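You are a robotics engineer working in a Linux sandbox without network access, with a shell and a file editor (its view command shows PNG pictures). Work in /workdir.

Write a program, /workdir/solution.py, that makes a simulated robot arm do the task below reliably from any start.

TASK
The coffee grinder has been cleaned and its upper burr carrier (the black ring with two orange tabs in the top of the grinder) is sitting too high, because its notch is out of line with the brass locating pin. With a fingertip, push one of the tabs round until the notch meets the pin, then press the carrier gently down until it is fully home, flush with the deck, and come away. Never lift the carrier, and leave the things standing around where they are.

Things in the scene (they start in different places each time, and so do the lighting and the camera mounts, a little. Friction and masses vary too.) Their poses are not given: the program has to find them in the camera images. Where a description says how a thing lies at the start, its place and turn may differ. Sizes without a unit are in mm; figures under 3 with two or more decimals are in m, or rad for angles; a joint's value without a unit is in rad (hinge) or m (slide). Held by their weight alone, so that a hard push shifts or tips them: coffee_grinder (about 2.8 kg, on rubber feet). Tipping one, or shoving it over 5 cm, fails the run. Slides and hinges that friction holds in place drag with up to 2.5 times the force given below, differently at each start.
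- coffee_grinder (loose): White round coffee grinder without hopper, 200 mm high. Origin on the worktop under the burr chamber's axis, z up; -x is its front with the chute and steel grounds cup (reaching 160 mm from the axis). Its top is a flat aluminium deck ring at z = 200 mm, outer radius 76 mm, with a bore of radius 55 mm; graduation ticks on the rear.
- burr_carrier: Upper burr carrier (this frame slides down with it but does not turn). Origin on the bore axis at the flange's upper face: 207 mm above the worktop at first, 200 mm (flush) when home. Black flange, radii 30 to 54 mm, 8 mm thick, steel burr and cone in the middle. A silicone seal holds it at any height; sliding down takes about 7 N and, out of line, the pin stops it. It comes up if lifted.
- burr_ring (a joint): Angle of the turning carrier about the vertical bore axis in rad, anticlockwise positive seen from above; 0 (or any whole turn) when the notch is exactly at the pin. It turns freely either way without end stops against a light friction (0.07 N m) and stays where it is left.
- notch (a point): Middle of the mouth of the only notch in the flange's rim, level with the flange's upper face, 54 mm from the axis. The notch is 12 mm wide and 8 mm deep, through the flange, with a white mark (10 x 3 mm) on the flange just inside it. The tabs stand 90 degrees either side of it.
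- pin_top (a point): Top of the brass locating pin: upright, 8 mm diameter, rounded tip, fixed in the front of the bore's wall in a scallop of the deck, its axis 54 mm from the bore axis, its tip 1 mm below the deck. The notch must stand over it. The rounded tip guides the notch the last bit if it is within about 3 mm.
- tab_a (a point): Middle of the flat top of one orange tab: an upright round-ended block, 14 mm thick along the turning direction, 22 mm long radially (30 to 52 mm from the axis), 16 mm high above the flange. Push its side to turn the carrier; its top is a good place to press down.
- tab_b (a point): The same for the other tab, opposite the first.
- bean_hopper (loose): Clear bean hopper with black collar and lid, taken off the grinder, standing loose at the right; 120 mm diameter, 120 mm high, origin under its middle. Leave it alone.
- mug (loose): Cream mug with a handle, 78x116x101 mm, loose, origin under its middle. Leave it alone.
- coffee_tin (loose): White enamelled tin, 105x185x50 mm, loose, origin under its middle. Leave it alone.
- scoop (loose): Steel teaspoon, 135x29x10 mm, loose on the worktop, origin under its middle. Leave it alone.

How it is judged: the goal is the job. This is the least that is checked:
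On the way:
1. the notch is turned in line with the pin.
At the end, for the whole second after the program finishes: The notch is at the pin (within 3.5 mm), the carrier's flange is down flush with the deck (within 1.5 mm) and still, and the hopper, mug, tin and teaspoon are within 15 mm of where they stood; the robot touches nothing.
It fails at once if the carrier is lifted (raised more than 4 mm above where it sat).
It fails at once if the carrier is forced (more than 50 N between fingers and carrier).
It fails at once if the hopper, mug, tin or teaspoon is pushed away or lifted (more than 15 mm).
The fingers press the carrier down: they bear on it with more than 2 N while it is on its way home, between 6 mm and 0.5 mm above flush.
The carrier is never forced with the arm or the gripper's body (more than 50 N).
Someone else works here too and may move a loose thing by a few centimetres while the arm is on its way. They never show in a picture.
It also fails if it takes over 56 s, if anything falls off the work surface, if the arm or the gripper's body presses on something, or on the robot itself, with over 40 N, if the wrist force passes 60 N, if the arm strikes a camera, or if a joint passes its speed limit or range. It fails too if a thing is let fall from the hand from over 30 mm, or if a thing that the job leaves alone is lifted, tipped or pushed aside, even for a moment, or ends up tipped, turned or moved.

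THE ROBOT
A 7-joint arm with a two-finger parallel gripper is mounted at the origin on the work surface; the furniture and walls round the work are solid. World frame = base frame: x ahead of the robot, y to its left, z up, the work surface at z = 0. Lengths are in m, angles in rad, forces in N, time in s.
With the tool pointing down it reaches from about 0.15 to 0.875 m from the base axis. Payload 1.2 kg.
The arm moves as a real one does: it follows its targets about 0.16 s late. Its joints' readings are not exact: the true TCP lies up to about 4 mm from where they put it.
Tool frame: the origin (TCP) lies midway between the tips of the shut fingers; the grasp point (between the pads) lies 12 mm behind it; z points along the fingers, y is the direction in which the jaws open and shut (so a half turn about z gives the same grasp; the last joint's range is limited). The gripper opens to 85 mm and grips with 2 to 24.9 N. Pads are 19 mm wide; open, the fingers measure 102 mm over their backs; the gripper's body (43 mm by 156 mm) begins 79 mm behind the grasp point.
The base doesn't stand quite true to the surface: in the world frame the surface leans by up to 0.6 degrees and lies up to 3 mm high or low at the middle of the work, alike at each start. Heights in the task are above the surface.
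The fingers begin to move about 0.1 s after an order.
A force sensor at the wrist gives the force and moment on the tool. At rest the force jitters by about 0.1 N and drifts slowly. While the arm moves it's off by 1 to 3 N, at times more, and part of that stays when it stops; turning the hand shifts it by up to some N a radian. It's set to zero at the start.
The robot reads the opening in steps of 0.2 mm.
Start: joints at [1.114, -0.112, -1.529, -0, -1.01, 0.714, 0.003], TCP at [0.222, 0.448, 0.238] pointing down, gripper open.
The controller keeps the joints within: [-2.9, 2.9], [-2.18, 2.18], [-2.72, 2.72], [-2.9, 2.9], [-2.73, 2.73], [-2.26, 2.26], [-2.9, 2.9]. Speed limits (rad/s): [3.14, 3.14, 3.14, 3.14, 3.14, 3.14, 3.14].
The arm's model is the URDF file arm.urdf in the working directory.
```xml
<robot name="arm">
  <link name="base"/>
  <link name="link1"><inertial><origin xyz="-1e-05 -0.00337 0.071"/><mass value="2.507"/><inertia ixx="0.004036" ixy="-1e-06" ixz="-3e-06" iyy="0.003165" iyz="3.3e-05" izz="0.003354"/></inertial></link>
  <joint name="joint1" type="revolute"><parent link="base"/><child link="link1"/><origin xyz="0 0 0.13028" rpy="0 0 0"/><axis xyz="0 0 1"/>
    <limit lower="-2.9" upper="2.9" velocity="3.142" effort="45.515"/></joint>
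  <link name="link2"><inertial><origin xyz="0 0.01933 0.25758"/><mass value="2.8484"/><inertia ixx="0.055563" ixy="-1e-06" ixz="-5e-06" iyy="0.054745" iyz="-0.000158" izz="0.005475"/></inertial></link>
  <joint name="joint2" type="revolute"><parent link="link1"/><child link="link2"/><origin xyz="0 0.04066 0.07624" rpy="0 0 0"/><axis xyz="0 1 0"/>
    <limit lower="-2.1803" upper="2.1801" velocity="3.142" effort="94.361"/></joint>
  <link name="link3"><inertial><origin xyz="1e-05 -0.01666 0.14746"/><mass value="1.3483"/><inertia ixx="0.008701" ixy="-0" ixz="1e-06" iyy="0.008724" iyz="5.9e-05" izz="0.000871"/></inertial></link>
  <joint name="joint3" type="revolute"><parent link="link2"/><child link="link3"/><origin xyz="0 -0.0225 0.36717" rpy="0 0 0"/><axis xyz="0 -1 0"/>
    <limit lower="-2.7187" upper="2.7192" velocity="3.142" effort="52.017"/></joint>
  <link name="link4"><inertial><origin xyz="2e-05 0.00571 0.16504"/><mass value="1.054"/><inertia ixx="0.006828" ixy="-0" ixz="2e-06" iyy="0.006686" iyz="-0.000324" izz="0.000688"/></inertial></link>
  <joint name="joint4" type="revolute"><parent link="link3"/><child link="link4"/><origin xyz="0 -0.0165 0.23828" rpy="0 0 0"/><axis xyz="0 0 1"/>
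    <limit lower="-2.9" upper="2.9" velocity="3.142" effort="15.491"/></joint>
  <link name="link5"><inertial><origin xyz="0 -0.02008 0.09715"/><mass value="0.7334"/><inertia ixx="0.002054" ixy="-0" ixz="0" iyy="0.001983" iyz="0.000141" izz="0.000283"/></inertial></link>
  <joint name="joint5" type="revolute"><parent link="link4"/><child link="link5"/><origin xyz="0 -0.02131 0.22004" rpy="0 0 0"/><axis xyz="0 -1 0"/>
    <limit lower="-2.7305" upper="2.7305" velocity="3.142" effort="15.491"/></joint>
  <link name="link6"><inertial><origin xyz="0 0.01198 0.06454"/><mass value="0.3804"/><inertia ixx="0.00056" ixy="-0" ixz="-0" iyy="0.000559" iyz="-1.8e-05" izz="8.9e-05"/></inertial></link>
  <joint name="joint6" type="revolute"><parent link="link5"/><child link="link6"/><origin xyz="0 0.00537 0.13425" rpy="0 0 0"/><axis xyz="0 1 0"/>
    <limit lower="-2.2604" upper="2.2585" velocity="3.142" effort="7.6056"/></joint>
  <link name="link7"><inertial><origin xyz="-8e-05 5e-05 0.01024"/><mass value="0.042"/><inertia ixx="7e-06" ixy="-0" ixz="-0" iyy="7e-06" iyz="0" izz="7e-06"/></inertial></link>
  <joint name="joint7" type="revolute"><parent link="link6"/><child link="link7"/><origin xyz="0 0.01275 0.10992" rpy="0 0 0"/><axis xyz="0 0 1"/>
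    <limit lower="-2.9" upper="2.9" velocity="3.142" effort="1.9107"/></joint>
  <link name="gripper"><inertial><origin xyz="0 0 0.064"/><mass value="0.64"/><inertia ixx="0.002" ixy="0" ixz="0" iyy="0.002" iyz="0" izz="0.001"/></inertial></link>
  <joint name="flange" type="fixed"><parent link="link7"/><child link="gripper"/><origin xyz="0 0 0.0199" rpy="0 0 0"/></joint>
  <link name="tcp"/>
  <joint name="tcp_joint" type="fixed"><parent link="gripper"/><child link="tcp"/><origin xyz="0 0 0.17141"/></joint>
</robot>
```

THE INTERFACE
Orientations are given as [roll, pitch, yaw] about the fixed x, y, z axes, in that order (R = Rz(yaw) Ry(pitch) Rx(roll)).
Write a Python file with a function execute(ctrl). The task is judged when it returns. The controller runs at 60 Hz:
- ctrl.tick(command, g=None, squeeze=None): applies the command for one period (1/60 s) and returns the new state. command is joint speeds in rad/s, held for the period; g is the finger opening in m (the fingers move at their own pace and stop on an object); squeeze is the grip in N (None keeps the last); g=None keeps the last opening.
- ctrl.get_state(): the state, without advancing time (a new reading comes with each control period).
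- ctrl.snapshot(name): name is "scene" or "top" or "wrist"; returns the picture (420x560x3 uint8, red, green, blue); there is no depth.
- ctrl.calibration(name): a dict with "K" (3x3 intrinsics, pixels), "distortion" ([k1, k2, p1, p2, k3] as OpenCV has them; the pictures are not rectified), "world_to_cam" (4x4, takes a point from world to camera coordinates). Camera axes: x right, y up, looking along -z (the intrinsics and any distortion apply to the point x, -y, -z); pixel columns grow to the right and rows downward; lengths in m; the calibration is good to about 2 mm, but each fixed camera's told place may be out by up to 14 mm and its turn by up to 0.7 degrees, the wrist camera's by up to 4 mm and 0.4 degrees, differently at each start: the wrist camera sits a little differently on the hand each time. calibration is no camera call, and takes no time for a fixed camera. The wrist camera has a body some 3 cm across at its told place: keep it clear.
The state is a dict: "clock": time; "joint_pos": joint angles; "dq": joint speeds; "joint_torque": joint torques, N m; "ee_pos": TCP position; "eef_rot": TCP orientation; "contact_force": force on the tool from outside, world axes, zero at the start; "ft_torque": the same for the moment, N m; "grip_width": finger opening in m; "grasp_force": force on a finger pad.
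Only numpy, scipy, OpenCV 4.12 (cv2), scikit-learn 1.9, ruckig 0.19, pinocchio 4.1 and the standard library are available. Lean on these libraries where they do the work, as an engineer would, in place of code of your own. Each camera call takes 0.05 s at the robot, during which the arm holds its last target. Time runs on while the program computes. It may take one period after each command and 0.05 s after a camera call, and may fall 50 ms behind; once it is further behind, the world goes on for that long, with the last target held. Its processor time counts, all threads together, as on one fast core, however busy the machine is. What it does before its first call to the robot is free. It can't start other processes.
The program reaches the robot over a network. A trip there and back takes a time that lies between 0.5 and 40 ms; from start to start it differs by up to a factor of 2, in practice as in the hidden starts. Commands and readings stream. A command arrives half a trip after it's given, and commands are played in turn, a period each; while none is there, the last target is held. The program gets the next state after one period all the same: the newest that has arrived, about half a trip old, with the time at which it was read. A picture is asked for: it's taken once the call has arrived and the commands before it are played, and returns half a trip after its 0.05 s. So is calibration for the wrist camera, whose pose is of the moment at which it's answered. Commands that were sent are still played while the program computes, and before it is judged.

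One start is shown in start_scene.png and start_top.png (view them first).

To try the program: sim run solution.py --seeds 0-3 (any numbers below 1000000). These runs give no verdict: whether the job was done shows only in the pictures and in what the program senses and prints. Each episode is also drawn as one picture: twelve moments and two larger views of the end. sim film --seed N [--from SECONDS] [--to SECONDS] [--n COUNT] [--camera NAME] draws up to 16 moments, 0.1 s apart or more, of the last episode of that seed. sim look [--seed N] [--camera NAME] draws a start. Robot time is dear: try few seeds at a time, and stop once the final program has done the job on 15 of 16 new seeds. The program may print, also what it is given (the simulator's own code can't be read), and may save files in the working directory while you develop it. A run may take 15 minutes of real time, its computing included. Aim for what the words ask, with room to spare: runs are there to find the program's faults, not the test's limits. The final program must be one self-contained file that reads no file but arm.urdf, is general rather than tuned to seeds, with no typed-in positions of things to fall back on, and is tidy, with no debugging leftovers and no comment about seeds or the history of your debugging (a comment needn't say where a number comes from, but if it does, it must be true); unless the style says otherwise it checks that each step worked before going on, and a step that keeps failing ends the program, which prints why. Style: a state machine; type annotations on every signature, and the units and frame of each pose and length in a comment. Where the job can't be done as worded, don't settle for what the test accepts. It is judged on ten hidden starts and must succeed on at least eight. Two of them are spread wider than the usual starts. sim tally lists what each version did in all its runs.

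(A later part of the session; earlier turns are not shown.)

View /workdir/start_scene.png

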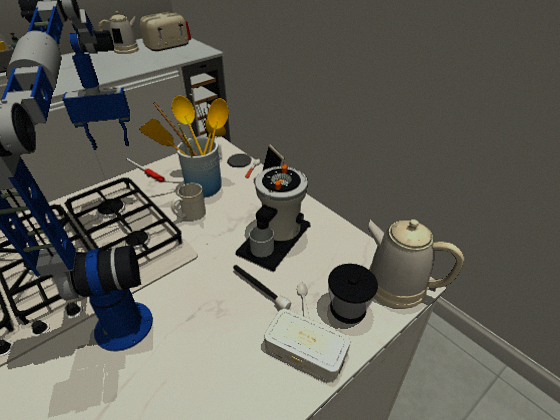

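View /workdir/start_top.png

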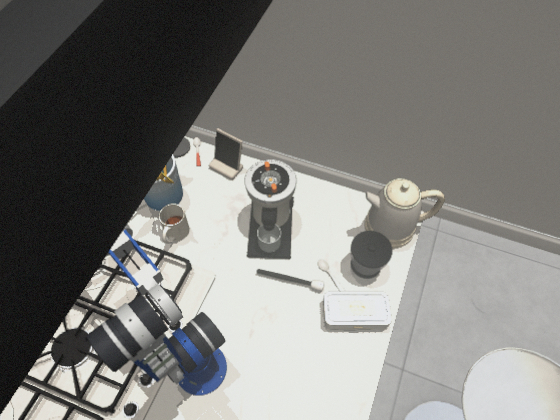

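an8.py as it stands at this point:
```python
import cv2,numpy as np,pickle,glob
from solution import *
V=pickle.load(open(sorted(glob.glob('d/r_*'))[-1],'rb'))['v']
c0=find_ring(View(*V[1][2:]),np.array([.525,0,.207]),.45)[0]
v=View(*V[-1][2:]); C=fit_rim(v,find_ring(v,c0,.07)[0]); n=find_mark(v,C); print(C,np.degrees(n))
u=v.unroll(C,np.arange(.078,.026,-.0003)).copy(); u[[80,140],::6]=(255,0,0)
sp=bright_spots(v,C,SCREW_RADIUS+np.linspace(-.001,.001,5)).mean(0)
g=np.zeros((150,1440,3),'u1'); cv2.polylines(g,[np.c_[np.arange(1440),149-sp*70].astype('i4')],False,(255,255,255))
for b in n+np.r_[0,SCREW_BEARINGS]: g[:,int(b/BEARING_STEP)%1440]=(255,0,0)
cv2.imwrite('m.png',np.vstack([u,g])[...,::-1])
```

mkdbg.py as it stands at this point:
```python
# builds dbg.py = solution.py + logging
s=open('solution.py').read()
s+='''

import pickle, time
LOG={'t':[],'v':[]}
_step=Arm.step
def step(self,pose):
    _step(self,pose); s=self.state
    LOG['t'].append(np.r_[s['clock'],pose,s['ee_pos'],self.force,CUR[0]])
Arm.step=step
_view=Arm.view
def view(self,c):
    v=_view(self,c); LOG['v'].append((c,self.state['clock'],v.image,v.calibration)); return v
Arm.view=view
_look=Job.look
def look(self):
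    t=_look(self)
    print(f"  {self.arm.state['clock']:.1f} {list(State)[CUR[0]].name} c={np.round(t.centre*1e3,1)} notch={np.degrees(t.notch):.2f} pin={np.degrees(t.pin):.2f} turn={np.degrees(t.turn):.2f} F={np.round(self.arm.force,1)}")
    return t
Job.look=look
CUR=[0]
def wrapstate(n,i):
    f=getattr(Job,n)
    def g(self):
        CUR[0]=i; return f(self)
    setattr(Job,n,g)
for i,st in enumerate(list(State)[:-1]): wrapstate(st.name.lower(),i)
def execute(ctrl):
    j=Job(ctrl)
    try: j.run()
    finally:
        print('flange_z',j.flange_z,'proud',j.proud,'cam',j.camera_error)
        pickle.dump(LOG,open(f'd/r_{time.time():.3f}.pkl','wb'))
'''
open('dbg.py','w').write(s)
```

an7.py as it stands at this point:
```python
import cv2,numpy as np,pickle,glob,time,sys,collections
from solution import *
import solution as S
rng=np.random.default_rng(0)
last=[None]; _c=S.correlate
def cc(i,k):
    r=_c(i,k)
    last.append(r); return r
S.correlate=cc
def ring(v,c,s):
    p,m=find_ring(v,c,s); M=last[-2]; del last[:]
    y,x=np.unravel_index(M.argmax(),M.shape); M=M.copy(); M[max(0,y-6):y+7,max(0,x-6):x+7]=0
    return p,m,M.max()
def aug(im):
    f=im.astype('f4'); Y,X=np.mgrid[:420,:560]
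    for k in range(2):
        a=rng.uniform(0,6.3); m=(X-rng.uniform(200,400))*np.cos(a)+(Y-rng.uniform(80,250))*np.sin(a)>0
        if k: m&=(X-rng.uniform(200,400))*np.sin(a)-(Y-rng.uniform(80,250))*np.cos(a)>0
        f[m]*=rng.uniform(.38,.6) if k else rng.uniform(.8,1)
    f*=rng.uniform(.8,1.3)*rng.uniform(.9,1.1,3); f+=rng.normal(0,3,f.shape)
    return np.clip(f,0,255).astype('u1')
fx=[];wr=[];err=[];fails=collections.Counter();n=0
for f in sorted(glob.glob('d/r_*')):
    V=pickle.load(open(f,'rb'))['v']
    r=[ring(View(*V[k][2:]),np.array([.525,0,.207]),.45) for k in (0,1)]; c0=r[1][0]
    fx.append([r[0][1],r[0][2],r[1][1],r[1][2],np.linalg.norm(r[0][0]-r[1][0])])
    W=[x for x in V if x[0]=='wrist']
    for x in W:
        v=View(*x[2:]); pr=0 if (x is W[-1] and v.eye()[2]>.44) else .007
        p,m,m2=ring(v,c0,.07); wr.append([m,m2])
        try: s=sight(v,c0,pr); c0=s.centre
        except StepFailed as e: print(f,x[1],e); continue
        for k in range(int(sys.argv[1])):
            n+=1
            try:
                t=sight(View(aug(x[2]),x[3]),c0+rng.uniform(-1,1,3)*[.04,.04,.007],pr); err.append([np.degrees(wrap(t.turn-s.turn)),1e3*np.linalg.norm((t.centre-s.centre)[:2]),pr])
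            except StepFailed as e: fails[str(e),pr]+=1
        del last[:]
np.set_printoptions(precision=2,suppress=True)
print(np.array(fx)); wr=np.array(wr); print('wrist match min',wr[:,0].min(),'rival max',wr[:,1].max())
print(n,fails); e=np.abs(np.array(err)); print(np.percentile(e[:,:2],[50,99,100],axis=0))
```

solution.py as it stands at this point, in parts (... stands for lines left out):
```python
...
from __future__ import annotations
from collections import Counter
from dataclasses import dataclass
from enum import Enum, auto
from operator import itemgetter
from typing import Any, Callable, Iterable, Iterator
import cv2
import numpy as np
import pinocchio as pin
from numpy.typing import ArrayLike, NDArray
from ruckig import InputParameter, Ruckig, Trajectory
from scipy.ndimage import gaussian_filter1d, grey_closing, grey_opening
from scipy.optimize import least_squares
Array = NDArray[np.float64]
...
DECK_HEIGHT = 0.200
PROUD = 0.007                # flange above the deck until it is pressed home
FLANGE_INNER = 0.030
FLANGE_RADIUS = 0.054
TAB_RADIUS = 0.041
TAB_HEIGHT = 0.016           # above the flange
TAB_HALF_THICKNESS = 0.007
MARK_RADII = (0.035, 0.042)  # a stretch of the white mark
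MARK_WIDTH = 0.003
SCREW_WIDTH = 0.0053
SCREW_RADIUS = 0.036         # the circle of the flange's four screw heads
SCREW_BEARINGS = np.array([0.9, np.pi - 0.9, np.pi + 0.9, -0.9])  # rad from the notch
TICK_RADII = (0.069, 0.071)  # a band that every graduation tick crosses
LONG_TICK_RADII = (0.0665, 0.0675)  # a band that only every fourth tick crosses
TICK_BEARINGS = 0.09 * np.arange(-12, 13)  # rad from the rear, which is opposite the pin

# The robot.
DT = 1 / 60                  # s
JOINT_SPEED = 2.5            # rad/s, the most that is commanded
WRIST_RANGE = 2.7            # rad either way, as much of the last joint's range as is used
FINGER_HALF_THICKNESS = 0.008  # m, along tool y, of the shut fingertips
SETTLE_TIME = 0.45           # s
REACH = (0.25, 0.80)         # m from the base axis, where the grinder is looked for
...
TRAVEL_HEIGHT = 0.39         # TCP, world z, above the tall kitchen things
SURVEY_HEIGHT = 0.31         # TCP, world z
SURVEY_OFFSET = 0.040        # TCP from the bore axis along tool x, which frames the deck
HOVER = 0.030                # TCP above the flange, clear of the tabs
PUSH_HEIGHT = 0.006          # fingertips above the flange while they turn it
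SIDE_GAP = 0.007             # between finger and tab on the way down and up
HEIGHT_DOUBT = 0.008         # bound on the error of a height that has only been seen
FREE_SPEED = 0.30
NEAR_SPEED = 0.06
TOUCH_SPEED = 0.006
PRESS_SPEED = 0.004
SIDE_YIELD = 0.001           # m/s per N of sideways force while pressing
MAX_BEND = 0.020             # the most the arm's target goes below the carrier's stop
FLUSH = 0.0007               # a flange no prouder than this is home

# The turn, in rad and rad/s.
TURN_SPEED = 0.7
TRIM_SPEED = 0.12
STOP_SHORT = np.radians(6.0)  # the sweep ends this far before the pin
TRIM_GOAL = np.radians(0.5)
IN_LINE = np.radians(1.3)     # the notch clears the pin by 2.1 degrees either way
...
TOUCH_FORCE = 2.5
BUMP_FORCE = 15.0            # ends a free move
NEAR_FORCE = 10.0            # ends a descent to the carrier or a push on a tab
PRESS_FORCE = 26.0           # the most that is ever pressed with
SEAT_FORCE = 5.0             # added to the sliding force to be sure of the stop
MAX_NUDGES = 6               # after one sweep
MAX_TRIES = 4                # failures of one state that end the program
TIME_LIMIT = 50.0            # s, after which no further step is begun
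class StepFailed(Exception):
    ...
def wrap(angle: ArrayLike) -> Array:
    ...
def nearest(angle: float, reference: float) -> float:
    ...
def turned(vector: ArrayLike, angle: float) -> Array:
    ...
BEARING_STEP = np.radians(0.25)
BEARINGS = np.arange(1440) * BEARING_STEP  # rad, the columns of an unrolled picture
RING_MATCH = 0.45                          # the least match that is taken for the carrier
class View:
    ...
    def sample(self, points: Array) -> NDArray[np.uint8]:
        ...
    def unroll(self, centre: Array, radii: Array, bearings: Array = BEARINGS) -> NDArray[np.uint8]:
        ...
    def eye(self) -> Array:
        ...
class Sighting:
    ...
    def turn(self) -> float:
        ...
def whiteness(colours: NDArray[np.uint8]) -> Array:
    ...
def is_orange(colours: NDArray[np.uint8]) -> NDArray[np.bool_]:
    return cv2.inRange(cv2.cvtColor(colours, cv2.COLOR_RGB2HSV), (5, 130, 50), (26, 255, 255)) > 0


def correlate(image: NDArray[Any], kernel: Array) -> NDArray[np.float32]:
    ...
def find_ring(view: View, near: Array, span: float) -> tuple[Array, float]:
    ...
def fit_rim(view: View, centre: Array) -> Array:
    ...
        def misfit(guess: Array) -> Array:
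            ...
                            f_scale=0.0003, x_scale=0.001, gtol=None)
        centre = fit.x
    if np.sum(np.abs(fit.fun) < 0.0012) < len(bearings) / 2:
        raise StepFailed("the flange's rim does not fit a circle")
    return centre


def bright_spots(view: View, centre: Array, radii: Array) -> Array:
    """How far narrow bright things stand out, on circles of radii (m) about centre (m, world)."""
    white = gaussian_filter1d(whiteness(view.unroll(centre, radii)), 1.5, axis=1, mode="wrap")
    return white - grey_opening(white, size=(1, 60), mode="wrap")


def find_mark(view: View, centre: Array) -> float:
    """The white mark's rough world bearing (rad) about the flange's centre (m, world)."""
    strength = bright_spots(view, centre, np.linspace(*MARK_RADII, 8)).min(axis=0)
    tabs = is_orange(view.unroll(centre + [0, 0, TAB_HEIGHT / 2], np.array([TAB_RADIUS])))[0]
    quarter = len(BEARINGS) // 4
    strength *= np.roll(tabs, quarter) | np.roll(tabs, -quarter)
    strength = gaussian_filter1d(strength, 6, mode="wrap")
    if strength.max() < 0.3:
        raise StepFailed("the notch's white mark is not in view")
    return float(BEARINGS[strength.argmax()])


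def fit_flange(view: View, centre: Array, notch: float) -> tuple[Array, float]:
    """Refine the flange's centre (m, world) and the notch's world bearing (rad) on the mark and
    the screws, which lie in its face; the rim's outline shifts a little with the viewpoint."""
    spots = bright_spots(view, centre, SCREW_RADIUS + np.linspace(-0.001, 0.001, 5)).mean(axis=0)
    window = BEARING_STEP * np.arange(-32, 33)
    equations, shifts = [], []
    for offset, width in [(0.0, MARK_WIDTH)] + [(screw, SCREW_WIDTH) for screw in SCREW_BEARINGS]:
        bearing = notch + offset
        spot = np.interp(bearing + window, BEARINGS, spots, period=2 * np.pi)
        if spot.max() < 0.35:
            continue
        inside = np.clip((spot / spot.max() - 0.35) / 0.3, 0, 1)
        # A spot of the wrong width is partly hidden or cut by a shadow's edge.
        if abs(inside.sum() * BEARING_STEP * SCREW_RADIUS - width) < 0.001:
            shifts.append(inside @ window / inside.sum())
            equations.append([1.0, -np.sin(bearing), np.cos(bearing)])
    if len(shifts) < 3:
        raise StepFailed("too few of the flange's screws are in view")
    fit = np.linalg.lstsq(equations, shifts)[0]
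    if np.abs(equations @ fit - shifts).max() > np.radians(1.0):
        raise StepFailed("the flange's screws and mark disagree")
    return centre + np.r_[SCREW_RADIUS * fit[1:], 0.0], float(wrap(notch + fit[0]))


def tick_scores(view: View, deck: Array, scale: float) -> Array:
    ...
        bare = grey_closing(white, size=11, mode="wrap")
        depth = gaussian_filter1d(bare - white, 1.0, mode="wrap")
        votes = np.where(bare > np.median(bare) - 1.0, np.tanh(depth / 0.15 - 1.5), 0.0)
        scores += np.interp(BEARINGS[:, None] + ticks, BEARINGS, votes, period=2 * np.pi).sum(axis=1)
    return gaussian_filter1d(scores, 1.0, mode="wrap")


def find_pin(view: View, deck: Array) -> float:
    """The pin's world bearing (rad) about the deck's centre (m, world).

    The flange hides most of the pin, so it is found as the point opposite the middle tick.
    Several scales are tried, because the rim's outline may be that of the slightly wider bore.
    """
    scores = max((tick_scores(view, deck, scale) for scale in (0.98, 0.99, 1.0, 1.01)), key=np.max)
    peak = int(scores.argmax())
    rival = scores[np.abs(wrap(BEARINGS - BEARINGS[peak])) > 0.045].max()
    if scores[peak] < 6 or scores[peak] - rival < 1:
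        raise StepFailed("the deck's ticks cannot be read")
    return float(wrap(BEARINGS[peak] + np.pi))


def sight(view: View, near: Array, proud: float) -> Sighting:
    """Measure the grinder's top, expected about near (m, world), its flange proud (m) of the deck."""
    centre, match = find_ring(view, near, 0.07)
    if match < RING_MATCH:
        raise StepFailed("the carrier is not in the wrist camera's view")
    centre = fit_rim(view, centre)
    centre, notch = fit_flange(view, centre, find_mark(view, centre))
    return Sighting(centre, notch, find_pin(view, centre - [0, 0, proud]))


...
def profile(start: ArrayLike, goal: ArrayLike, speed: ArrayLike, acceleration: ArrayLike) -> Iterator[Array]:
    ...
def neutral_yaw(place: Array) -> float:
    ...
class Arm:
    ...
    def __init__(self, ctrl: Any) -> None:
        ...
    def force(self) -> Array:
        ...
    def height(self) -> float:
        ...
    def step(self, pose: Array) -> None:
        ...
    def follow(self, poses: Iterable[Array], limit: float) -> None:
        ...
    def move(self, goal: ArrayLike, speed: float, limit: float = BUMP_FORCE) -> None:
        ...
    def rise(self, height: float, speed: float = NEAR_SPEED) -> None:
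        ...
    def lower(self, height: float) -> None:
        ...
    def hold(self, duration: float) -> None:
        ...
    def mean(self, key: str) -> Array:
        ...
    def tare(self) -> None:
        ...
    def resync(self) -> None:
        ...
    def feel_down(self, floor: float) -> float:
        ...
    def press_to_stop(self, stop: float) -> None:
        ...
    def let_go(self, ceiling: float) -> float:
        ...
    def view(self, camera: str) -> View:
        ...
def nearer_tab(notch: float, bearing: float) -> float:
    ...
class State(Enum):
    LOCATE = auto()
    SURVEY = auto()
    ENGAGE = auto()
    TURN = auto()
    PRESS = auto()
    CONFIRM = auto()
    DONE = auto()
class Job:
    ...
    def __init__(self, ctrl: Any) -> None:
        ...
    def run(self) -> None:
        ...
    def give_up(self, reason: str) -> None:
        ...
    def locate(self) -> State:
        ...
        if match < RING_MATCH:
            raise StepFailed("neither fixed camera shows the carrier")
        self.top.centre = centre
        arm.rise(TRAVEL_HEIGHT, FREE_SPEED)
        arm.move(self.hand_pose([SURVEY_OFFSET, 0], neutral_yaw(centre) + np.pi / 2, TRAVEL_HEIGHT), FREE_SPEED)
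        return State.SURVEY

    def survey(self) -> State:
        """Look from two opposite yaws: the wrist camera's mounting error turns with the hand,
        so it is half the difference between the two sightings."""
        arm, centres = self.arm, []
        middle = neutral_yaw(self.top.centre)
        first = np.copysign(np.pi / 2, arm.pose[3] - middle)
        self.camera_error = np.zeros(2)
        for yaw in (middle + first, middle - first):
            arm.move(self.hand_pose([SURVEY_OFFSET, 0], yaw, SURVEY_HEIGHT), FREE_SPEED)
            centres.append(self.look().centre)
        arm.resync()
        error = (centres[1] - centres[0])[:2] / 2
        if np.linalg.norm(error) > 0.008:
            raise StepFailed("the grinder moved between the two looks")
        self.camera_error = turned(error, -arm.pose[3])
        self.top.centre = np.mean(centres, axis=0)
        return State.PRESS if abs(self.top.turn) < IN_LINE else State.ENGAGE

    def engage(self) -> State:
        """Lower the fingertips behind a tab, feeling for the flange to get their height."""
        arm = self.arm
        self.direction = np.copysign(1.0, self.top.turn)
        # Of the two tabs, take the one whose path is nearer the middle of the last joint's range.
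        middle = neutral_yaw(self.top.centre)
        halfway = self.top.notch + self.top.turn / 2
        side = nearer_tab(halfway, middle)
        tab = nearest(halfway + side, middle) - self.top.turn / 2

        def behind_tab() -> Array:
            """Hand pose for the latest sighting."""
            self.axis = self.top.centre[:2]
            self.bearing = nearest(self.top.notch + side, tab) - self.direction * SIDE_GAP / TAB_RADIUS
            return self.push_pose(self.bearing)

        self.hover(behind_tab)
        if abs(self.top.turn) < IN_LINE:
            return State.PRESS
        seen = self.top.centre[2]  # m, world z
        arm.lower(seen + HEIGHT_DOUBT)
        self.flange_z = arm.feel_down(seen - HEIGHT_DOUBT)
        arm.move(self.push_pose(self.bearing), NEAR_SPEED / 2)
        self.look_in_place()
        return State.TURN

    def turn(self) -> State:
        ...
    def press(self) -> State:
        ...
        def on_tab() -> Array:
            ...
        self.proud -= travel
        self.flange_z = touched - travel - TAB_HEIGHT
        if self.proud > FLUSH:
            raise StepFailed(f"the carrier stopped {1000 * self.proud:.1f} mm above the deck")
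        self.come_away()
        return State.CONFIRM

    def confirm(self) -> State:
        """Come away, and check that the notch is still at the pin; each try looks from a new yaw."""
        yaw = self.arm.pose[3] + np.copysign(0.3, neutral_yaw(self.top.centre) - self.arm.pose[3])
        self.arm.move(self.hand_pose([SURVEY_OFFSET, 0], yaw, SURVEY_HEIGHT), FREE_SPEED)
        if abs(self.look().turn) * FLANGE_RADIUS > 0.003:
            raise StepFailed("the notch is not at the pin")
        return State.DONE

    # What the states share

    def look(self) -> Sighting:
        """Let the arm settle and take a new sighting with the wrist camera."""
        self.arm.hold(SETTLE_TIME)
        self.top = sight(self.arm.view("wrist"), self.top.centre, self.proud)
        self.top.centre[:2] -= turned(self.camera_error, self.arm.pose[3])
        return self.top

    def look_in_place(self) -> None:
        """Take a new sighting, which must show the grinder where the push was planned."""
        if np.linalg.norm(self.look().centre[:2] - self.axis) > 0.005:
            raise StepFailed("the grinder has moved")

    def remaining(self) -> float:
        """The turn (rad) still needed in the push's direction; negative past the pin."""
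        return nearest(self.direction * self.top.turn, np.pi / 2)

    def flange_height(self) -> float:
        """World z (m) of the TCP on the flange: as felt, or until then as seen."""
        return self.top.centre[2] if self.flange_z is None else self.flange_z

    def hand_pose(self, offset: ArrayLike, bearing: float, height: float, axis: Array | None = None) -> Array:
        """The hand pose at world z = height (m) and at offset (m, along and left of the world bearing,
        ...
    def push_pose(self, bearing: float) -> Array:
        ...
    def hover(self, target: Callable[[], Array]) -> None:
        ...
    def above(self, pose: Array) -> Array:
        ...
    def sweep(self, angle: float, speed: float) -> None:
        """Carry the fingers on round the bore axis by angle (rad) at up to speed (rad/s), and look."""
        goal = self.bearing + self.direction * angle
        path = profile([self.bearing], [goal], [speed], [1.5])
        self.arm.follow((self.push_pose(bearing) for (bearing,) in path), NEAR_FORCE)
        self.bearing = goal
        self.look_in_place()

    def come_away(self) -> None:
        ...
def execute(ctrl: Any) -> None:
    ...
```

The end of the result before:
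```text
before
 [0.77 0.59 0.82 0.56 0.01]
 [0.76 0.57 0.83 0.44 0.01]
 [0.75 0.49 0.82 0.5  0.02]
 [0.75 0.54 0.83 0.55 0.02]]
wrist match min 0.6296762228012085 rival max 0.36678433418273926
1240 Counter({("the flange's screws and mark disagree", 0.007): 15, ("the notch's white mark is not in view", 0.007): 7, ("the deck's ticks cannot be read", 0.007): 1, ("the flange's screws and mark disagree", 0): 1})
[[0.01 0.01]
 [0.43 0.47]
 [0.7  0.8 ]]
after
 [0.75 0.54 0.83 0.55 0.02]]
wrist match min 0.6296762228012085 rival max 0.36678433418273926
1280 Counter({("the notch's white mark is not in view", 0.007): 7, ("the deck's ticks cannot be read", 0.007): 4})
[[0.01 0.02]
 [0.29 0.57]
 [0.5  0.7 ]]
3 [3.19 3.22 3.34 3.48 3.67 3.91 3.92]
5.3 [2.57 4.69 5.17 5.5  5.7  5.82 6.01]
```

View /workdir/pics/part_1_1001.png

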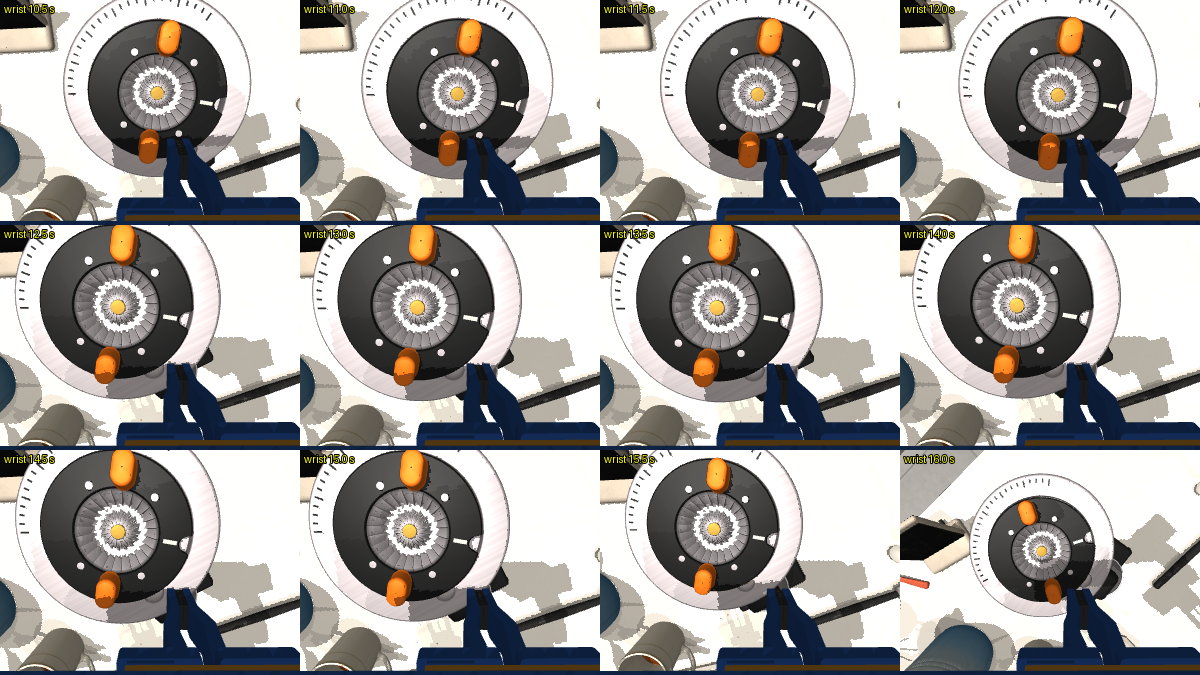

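```bash
cd /workdir; python - <<'E'
s=open('solution.py').read()
s=s.replace("MARK_WIDTH = 0.003\nSCREW_WIDTH = 0.0053\n","MARK_WIDTH = 0.0035          # as it looks in a picture, blur included\nSCREW_WIDTH = 0.0055         # likewise\n")
s=s.replace("(5, 130, 50)","(5, 130, 40)")
open('solution.py','w').write(s)
E
python an7.py 6 | tail -5; sim run solution.py --seeds 2000-2007 | grep -v drawn
```

```text
wrist match min 0.6296762228012085 rival max 0.36678433418273926
768 Counter({("the notch's white mark is not in view", 0.007): 4, ("the deck's ticks cannot be read", 0.007): 3})
[[0.01 0.01]
 [0.29 0.62]
 [0.55 0.7 ]]
seed 2000: ran (53.04 s, 0.39 s of it while the program computed)
  peaks (forces smoothed over 0.04 s; joint_speed as a share of its limit): {'wrist_N': 12.4, 'joint_speed': 0.63}; upsets: ['coffee_grinder was moved 18 mm at 23.6 s']
  printed:
    SURVEY failed, trying again: too few of the flange's screws are in view
    SURVEY failed, trying again: too few of the flange's screws are in view
    Stopped: out of time before CONFIRM
seed 2001: ran (33.4 s, 0.15 s of it while the program computed)
  peaks (forces smoothed over 0.04 s; joint_speed as a share of its limit): {'wrist_N': 11.98, 'joint_speed': 0.62}
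  printed:
    Done: the flange is 0.08 mm from flush by touch, the notch 0.36 mm from the pin by sight.
seed 2002: ran (32.26 s, 0.12 s of it while the program computed)
  peaks (forces smoothed over 0.04 s; joint_speed as a share of its limit): {'wrist_N': 12.69, 'joint_speed': 0.62}
  printed:
    Done: the flange is 0.01 mm from flush by touch, the notch 0.23 mm from the pin by sight.
seed 2003: ran (30.27 s, 0.13 s of it while the program computed)
  peaks (forces smoothed over 0.04 s; joint_speed as a share of its limit): {'wrist_N': 12.38, 'joint_speed': 0.63}
  printed:
    Done: the flange is -0.05 mm from flush by touch, the notch 0.08 mm from the pin by sight.
seed 2004: ran (34.08 s, 0.11 s of it while the program computed)
  peaks (forces smoothed over 0.04 s; joint_speed as a share of its limit): {'wrist_N': 12.4, 'joint_speed': 0.63}; upsets: ['coffee_grinder was moved 35 mm at 8.3 s']
  printed:
    Done: the flange is -0.00 mm from flush by touch, the notch 0.21 mm from the pin by sight.
seed 2005: ran (29.27 s, 0.14 s of it while the program computed)
  peaks (forces smoothed over 0.04 s; joint_speed as a share of its limit): {'wrist_N': 12.45, 'joint_speed': 0.63}
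  printed:
    Done: the flange is 0.03 mm from flush by touch, the notch 0.34 mm from the pin by sight.
seed 2006: ran (33.32 s, 0.16 s of it while the program computed)
  peaks (forces smoothed over 0.04 s; joint_speed as a share of its limit): {'wrist_N': 12.41, 'joint_speed': 0.64}; upsets: ['coffee_grinder was moved 24 mm at 8.9 s']
  printed:
    Done: the flange is 0.02 mm from flush by touch, the notch 1.34 mm from the pin by sight.
seed 2007: ran (31.21 s, 0.15 s of it while the program computed)
  peaks (forces smoothed over 0.04 s; joint_speed as a share of its limit): {'wrist_N': 12.61, 'joint_speed': 0.63}; upsets: ['coffee_grinder was moved 34 mm at 8.3 s']
  printed:
    Done: the flange is 0.01 mm from flush by touch, the notch 0.38 mm from the pin by sight.
8 run
```

```bash
cd /workdir; python mkdbg.py; sim run dbg.py --seeds 2000,2006 | grep -v drawn; ls -l d/r_* | tail -2; cat > an8.py <<'E'
import cv2,numpy as np,pickle,glob,sys
from solution import *
rows=[]
for f in sorted(glob.glob('d/r_*'))[-2:]:
  V=pickle.load(open(f,'rb'))['v']
  c0=find_ring(View(*V[1][2:]),np.array([.525,0,.207]),.45)[0]
  W=[x for x in V if x[0]=='wrist']
  for x in (W[:3]+W[-1:] if len(W)>11 else W[-2:]):
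    v=View(*x[2:]); C=fit_rim(v,find_ring(v,c0,.07)[0]); n=find_mark(v,C); print(x[1],C,np.degrees(n))
    u=v.unroll(C,np.arange(.078,.026,-.0003)).copy(); u[[80,140],::6]=(255,0,0)
    sp=bright_spots(v,C,SCREW_RADIUS+np.linspace(-.001,.001,5)).mean(0)
    g=np.zeros((80,1440,3),'u1'); cv2.polylines(g,[np.c_[np.arange(1440),79-sp*40].astype('i4')],False,(255,255,255))
    for b in n+np.r_[0,SCREW_BEARINGS]: g[:,int(b/BEARING_STEP)%1440]=(255,0,0)
    rows+=[u,g]
cv2.imwrite('m.png',np.vstack(rows)[...,::-1])
E
python an8.py
```

View /workdir/m.png

```text
seed 2000: ran (53.04 s, 0.39 s of it while the program computed)
  peaks (forces smoothed over 0.04 s; joint_speed as a share of its limit): {'wrist_N': 12.4, 'joint_speed': 0.63}; upsets: ['coffee_grinder was moved 18 mm at 23.6 s']
  printed:
      5.0 SURVEY c=[535.9 -53.5 206.2] notch=-9.68 pin=172.50 turn=-177.82 F=[ 0.5  0.  -0.2]
    SURVEY failed, trying again: too few of the flange's screws are in view
      12.4 SURVEY c=[536.  -53.3 206.3] notch=-9.65 pin=172.50 turn=-177.85 F=[ 0.7 -0.   0.2]
    SURVEY failed, trying again: too few of the flange's screws are in view
      19.8 SURVEY c=[536.  -53.3 206.2] notch=-9.70 pin=172.50 turn=-177.80 F=[ 0.6 -0.1  0.1]
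      22.5 SURVEY c=[536.8 -54.1 206.8] notch=-9.68 pin=172.50 turn=-177.82 F=[ 0.4 -0.3  0.1]
      25.4 ENGAGE c=[554.5 -54.4 205. ] notch=-9.87 pin=172.50 turn=-177.63 F=[ 0.4 -0.2 -0. ]
      26.4 ENGAGE c=[554.6 -54.4 205. ] notch=-9.75 pin=172.50 turn=-177.75 F=[ 0.4 -0.6 -0.1]
      30.8 ENGAGE c=[554.5 -54.6 204.8] notch=-9.74 pin=-166.75 turn=-157.01 F=[0.1 0.3 0. ]
      36.0 TURN c=[554.6 -53.2 204.5] notch=-160.04 pin=172.50 turn=-27.46 F=[-1.6 -0.6  1.6]
      38.5 TURN c=[554.8 -53.2 204.5] notch=-172.33 pin=172.50 turn=-15.17 F=[-1.6 -1.1 -1.2]
      40.9 TURN c=[555.  -53.3 204.5] notch=176.12 pin=172.50 turn=-3.62 F=[-2.  -0.6 -1.9]
      42.0 TURN c=[555.  -53.3 204.5] notch=173.39 pin=172.50 turn=-0.89 F=[-2.3  0.1 -1.6]
      42.9 TURN c=[555.  -53.3 204.5] notch=172.74 pin=172.50 turn=-0.24 F=[-2.3 -0.3 -1.6]
      45.0 PRESS c=[554.6 -53.5 204.8] notch=172.69 pin=172.25 turn=-0.44 F=[ 0.   0.2 -0.3]
    Stopped: out of time before CONFIRM
    flange_z 0.1968553003318917 proud -2.4864300207794697e-05 cam [-0.00036814 -0.00044054]
seed 2006: ran (33.32 s, 0.16 s of it while the program computed)
  peaks (forces smoothed over 0.04 s; joint_speed as a share of its limit): {'wrist_N': 12.41, 'joint_speed': 0.64}; upsets: ['coffee_grinder was moved 24 mm at 8.9 s']
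  printed:
      4.8 SURVEY c=[600.8  37.1 204.9] notch=-67.27 pin=174.75 turn=-117.98 F=[ 0.2 -0.3  0. ]
      7.5 SURVEY c=[606.6  40.4 205.6] notch=-67.16 pin=174.75 turn=-118.09 F=[-0.1 -0.4 -0.4]
      9.8 ENGAGE c=[619.8  57.2 204.5] notch=-67.18 pin=174.75 turn=-118.07 F=[-0.1 -0.3 -0.4]
      10.8 ENGAGE c=[620.   56.7 204.6] notch=-67.14 pin=175.00 turn=-117.86 F=[ 0.2 -0.3 -0. ]
      15.0 ENGAGE c=[620.3  56.6 204.7] notch=-67.05 pin=175.00 turn=-117.95 F=[ 0.1  0.  -0.6]
      19.2 TURN c=[619.8  57.2 204.8] notch=-178.46 pin=174.75 turn=-6.79 F=[-1.7 -1.1  1.3]
      20.7 TURN c=[619.8  57.2 204.9] notch=175.95 pin=174.75 turn=-1.20 F=[-1.9 -1.   1.7]
      21.6 TURN c=[619.8  57.2 204.9] notch=175.04 pin=174.75 turn=-0.29 F=[-1.9 -1.3  1.5]
      23.6 PRESS c=[619.5  57.  205.1] notch=175.06 pin=174.75 turn=-0.31 F=[ 0.2 -0.6 -0.2]
      31.9 CONFIRM c=[619.8  56.5 202. ] notch=176.18 pin=174.75 turn=-1.43 F=[ 0.1 -0.4 -0.1]
    Done: the flange is 0.02 mm from flush by touch, the notch 1.34 mm from the pin by sight.
    flange_z 0.1979359428397343 proud 2.320427643400739e-05 cam [ 0.00155009 -0.00294542]
2 run
-rw-r--r-- 1 agent agent  8706710 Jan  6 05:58 d/r_1799215127.117.pkl
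-rw-r--r-- 1 agent agent 15203803 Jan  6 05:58 d/r_1799215128.627.pkl
23.65 [0.6227545  0.0579212  0.20505916] 174.5
31.9417 [0.62323366 0.05801271 0.20191252] 175.5
5.0167 [ 0.53580454 -0.05279004  0.20622687] 349.5
7.7583 [ 0.53726638 -0.05437229  0.20667086] 172.75
12.3917 [ 0.53580864 -0.05261883  0.2062667 ] 349.5
44.9833 [ 0.55500687 -0.05426681  0.20482553] 172.25
```

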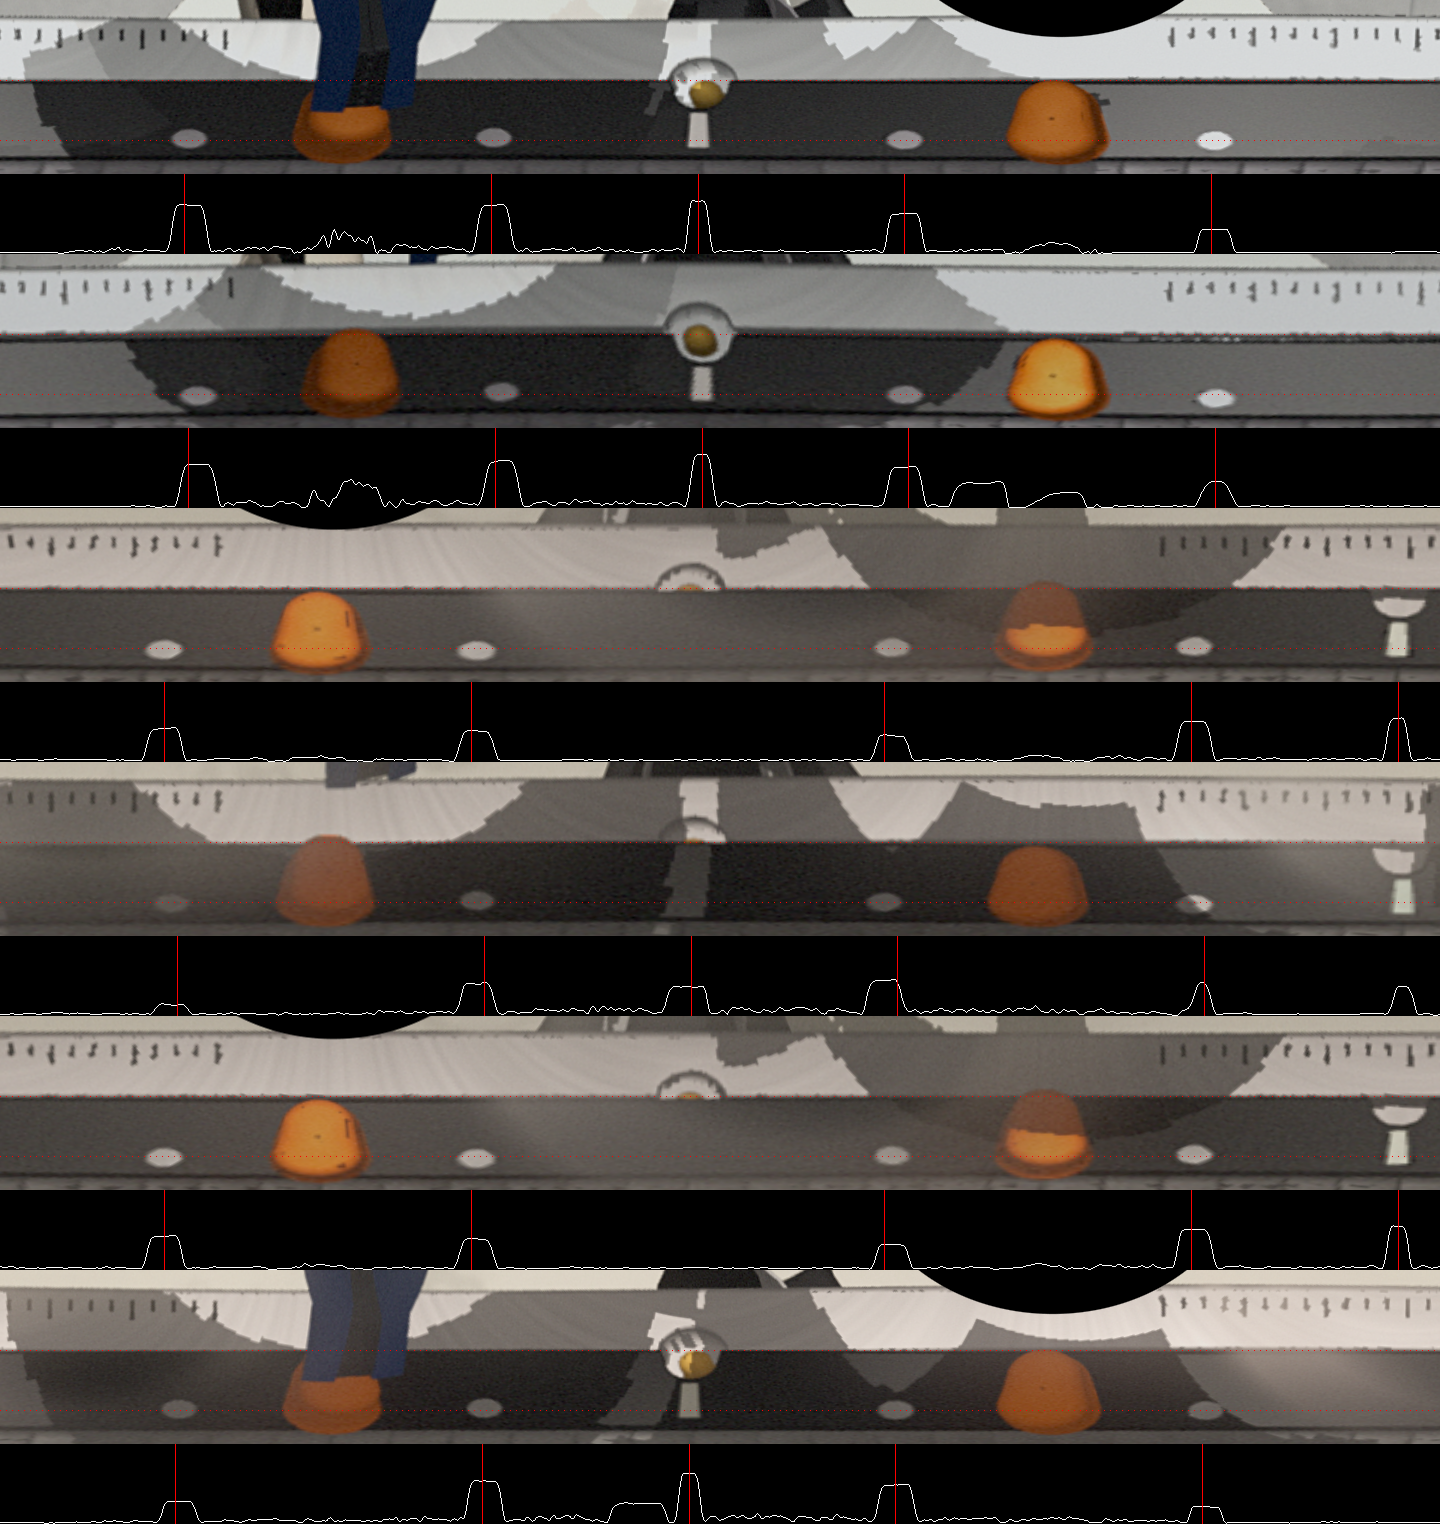

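```bash
cd /workdir; cat > an10.py <<'E'
import cv2,numpy as np,pickle,glob,sys
from solution import *
V=pickle.load(open('d/r_1799215128.627.pkl','rb'))['v']
x=[x for x in V if abs(x[1]-30.8)<.3][0]; v=View(*x[2:])
s=sight(v,np.array([.555,-.054,.205]),.007); D=s.centre-[0,0,.007]
u=v.unroll(D,np.arange(.078,.05,-.00015)).copy(); u=np.roll(u,720,1)
g=np.zeros((200,1440,3),'u1')
for k,c in zip((.98,.99,1,1.01),((255,0,0),(0,255,0),(255,255,255),(0,100,255))):
    sc=np.roll(tick_scores(v,D,k),720); print(k,sc.max(),sc[685:695].max())
    cv2.polylines(g,[np.c_[np.arange(1440),100-sc*3].astype('i4')],False,c)
cv2.imwrite('m.png',np.vstack([u,g,np.pad(v.image,((0,0),(0,880),(0,0)))])[...,::-1])
E
python an10.py
```

View /workdir/m.png

```text
0.98 15.362856742426825 14.125494861271648
0.99 23.374660805852447 21.937134575459954
1 24.131011705657883 22.695990946234296
1.01 23.292282065776593 21.847446716190717
```

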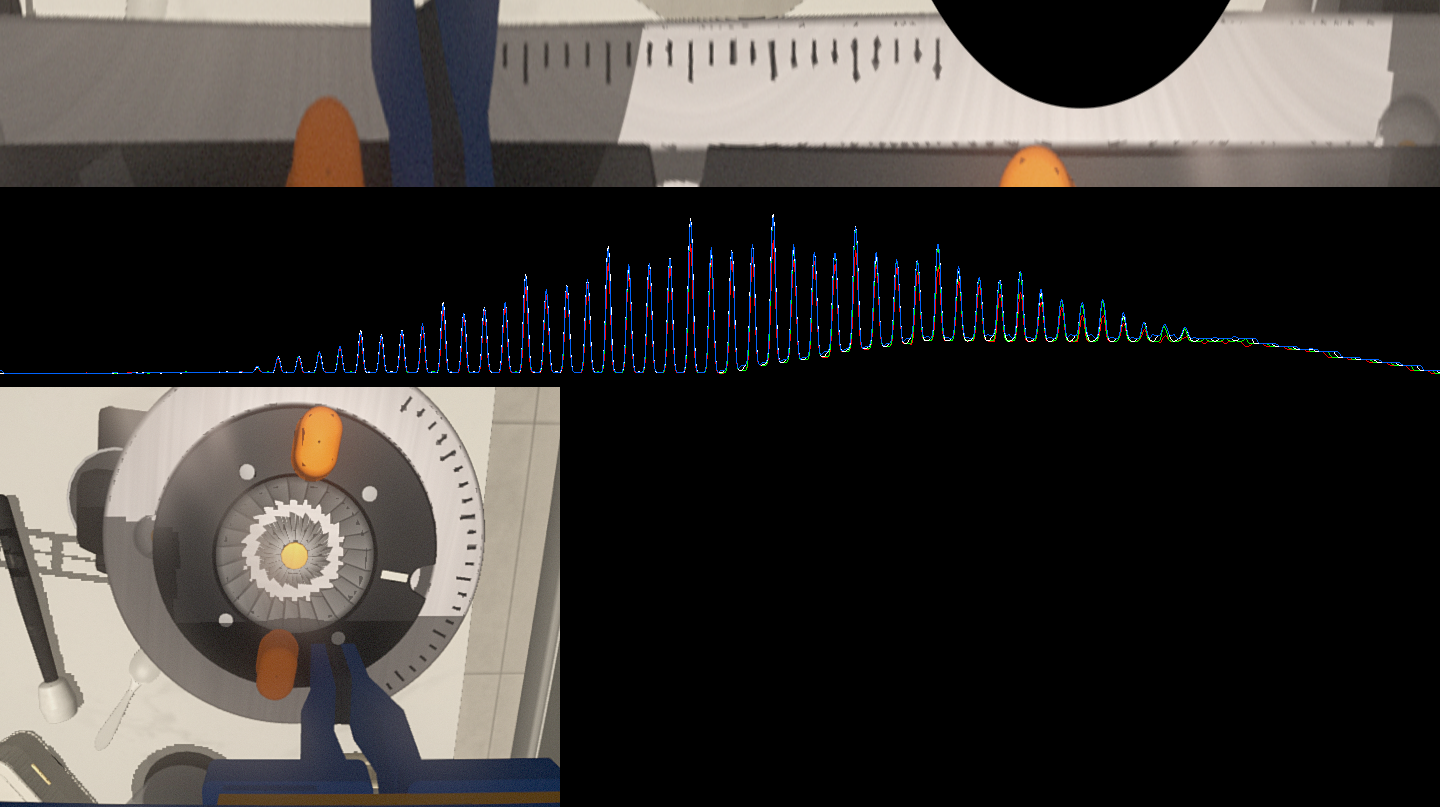

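```bash
cd /workdir; python - <<'E'
s=open('solution.py').read()
def rep(a,b):
    global s
    assert a in s,a
    s=s.replace(a,b)
rep('''def bright_spots(view: View, centre: Array, radii: Array) -> Array:
    """How far narrow bright things stand out, on circles of radii (m) about centre (m, world)."""
''','''def bright_spots(view: View, centre: Array, radii: Array, widest: float) -> Array:
    """How far bright things up to widest (rad) stand out, on circles of radii (m) about centre (m, world)."""
''')
rep('size=(1, 60), mode','size=(1, round(widest / BEARING_STEP)), mode')
rep('''def find_mark(view: View, centre: Array) -> float:
    """The white mark's rough world bearing (rad) about the flange's centre (m, world)."""
    strength = bright_spots(view, centre, np.linspace(*MARK_RADII, 8)).min(axis=0)
''','''def find_mark(view: View, centre: Array, expected: Sighting | None) -> float:
    """The white mark's rough world bearing (rad) about the flange's centre (m, world).

    A streak of light can look like the mark, so the side on which it is expected is favoured.
    """
    strength = bright_spots(view, centre, np.linspace(*MARK_RADII, 8), np.radians(8)).min(axis=0)
''')
rep('''    strength = gaussian_filter1d(strength, 6, mode="wrap")
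    if strength.max() < 0.3:
''','''    strength = gaussian_filter1d(strength, 4, mode="wrap")
    if expected is not None:
        strength *= np.where(np.cos(BEARINGS - expected.notch) > 0, 1.5, 0.5)
    if strength.max() < 0.25:
''')
rep("SCREW_RADIUS + np.linspace(-0.001, 0.001, 5)).mean","SCREW_RADIUS + np.linspace(-0.001, 0.001, 5), np.radians(15)).mean")
rep("if spot.max() < 0.35:","if spot.max() < 0.2:")
rep("def find_pin(view: View, deck: Array) -> float:","def find_pin(view: View, deck: Array, expected: Sighting | None) -> float:")
rep('''slightly wider bore.
''','''slightly wider bore.
    A close view may hide both ends of the graduation, so the expected bearing is favoured.
''')
rep('''    peak = int(scores.argmax())
    rival = scores[np.abs(wrap(BEARINGS - BEARINGS[peak])) > 0.045].max()
    if scores[peak] < 6 or scores[peak] - rival < 1:
''','''    favoured = scores.copy()
    if expected is not None:
        favoured[np.abs(wrap(BEARINGS + np.pi - expected.pin)) < TICK_PITCH / 2] += 7
    peak = int(favoured.argmax())
    rival = favoured[np.abs(wrap(BEARINGS - BEARINGS[peak])) > TICK_PITCH / 2].max()
    if scores[peak] < 6 or favoured[peak] - rival < 2:
''')
rep("TICK_BEARINGS = 0.09 * np.arange","TICK_PITCH = 0.09            # rad\nTICK_BEARINGS = TICK_PITCH * np.arange")
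rep("def sight(view: View, near: Array, proud: float) -> Sighting:","def sight(view: View, near: Array, proud: float, expected: Sighting | None) -> Sighting:")
rep('"""Measure the grinder\'s top, expected about near','"""Measure the grinder\'s top, looked for about near')
rep("find_mark(view, centre))","find_mark(view, centre, expected))")
rep("centre - [0, 0, proud]))","centre - [0, 0, proud], expected))")
a=s.index("    def survey("); b=s.index("    def engage(")
s=s[:a]+'''    def survey(self) -> State:
        """Look from two far-apart yaws. The sightings must agree, and as the wrist camera's
        mounting error turns with the hand, the shift between them gives that error."""
        arm = self.arm
        middle = neutral_yaw(self.top.centre)
        quarter = np.copysign(np.pi / 2, arm.pose[3] - middle)
        self.camera_error = np.zeros(2)
        first, first_yaw = self.look_from_above(middle + quarter), arm.pose[3]
        second, second_yaw = self.look_from_above(middle - quarter), arm.pose[3]
        arm.resync()
        if np.abs(wrap([second.notch - first.notch, second.pin - first.pin])).max() > TICK_PITCH / 2:
            raise StepFailed("the two looks disagree about the notch or the pin")
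        swing = turned(np.eye(2), second_yaw) - turned(np.eye(2), first_yaw)
        error = np.linalg.solve(swing, (second.centre - first.centre)[:2])
        if np.linalg.norm(error) > 0.008:
            raise StepFailed("the grinder moved between the two looks")
        self.camera_error = error
        self.top.centre[:2] -= turned(error, second_yaw)
        return State.PRESS if abs(self.top.turn) < IN_LINE else State.ENGAGE

'''+s[b:]
a=s.index("    def confirm("); b=s.index("    def look_in_place(")
s=s[:a]+'''    def confirm(self) -> State:
        """Come away, and check from there that the notch is still at the pin."""
        if abs(self.look_from_above(self.arm.pose[3]).turn) * FLANGE_RADIUS > 0.003:
            raise StepFailed("the notch is not at the pin")
        return State.DONE

    # What the states share

    def look(self, afresh: bool = False) -> Sighting:
        """Let the arm settle and take a new sighting, guided by the last one's bearings unless afresh."""
        self.arm.hold(SETTLE_TIME)
        self.top = sight(self.arm.view("wrist"), self.top.centre, self.proud, None if afresh else self.top)
        self.top.centre[:2] -= turned(self.camera_error, self.arm.pose[3])
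        return self.top

    def look_from_above(self, yaw: float) -> Sighting:
        """Sight the whole deck afresh at about a yaw (rad, world); if shadows spoil the picture,
        turn the hand a little to move them."""
        for twist in (0.0, 0.4, -0.4):
            self.arm.move(self.hand_pose([SURVEY_OFFSET, 0], yaw + twist, SURVEY_HEIGHT), FREE_SPEED)
            try:
                return self.look(afresh=True)
            except StepFailed as failure:
                reason = str(failure)
        raise StepFailed(reason)

'''+s[b:]
rep('''        self.bearing = goal
''','''        self.bearing = goal
        self.top.notch += self.direction * angle  # roughly, to guide the look
''')
rep("SIDE_YIELD = 0.001 ","SIDE_YIELD = 0.002 ")
open('solution.py','w').write(s)

m=open('mkdbg.py').read().replace("def look(self):\n    t=_look(self)","def look(self,afresh=False):\n    try: t=_look(self,afresh)\n    except StepFailed as e: print('  look:',e); raise")
open('mkdbg.py','w').write(m)
a=open('an7.py').read()
a=a.replace("    for x in W:\n","    prev=None\n    for x in W:\n").replace("try: s=sight(v,c0,pr); c0=s.centre","""far=v.eye()[2]>.44
        try:
            if not far:
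                prev.notch=sight(v,c0,pr,prev).notch+.17
            ex=None if far else prev
            s=sight(v,c0,pr,ex); c0=s.centre
            if prev and abs(wrap(s.pin-prev.pin))>.02: print('PIN JUMP',f,x[1])
            prev=Sighting(s.centre,s.notch,s.pin)""").replace("*[.04,.04,.007],pr)","*[.04,.04,.007],pr,ex)").replace("fails[str(e),pr]","fails[str(e),pr,bool(far)]").replace("print(np.array(fx)); ","")
open('an7.py','w').write(a)
E
python an7.py 10;  python kin.py | grep -c PRESS
```

```text
wrist match min 0.5100866556167603 rival max 0.412239670753479
1530 Counter({("the deck's ticks cannot be read", 0.007, True): 5, ("the carrier is not in the wrist camera's view", 0.007, False): 5, ("the notch's white mark is not in view", 0.007, False): 2, ("the notch's white mark is not in view", 0.007, True): 2, ("too few of the flange's screws are in view", 0.007, True): 1})
[[0.01 0.02]
 [0.3  0.55]
 [0.5  0.7 ]]
36
```

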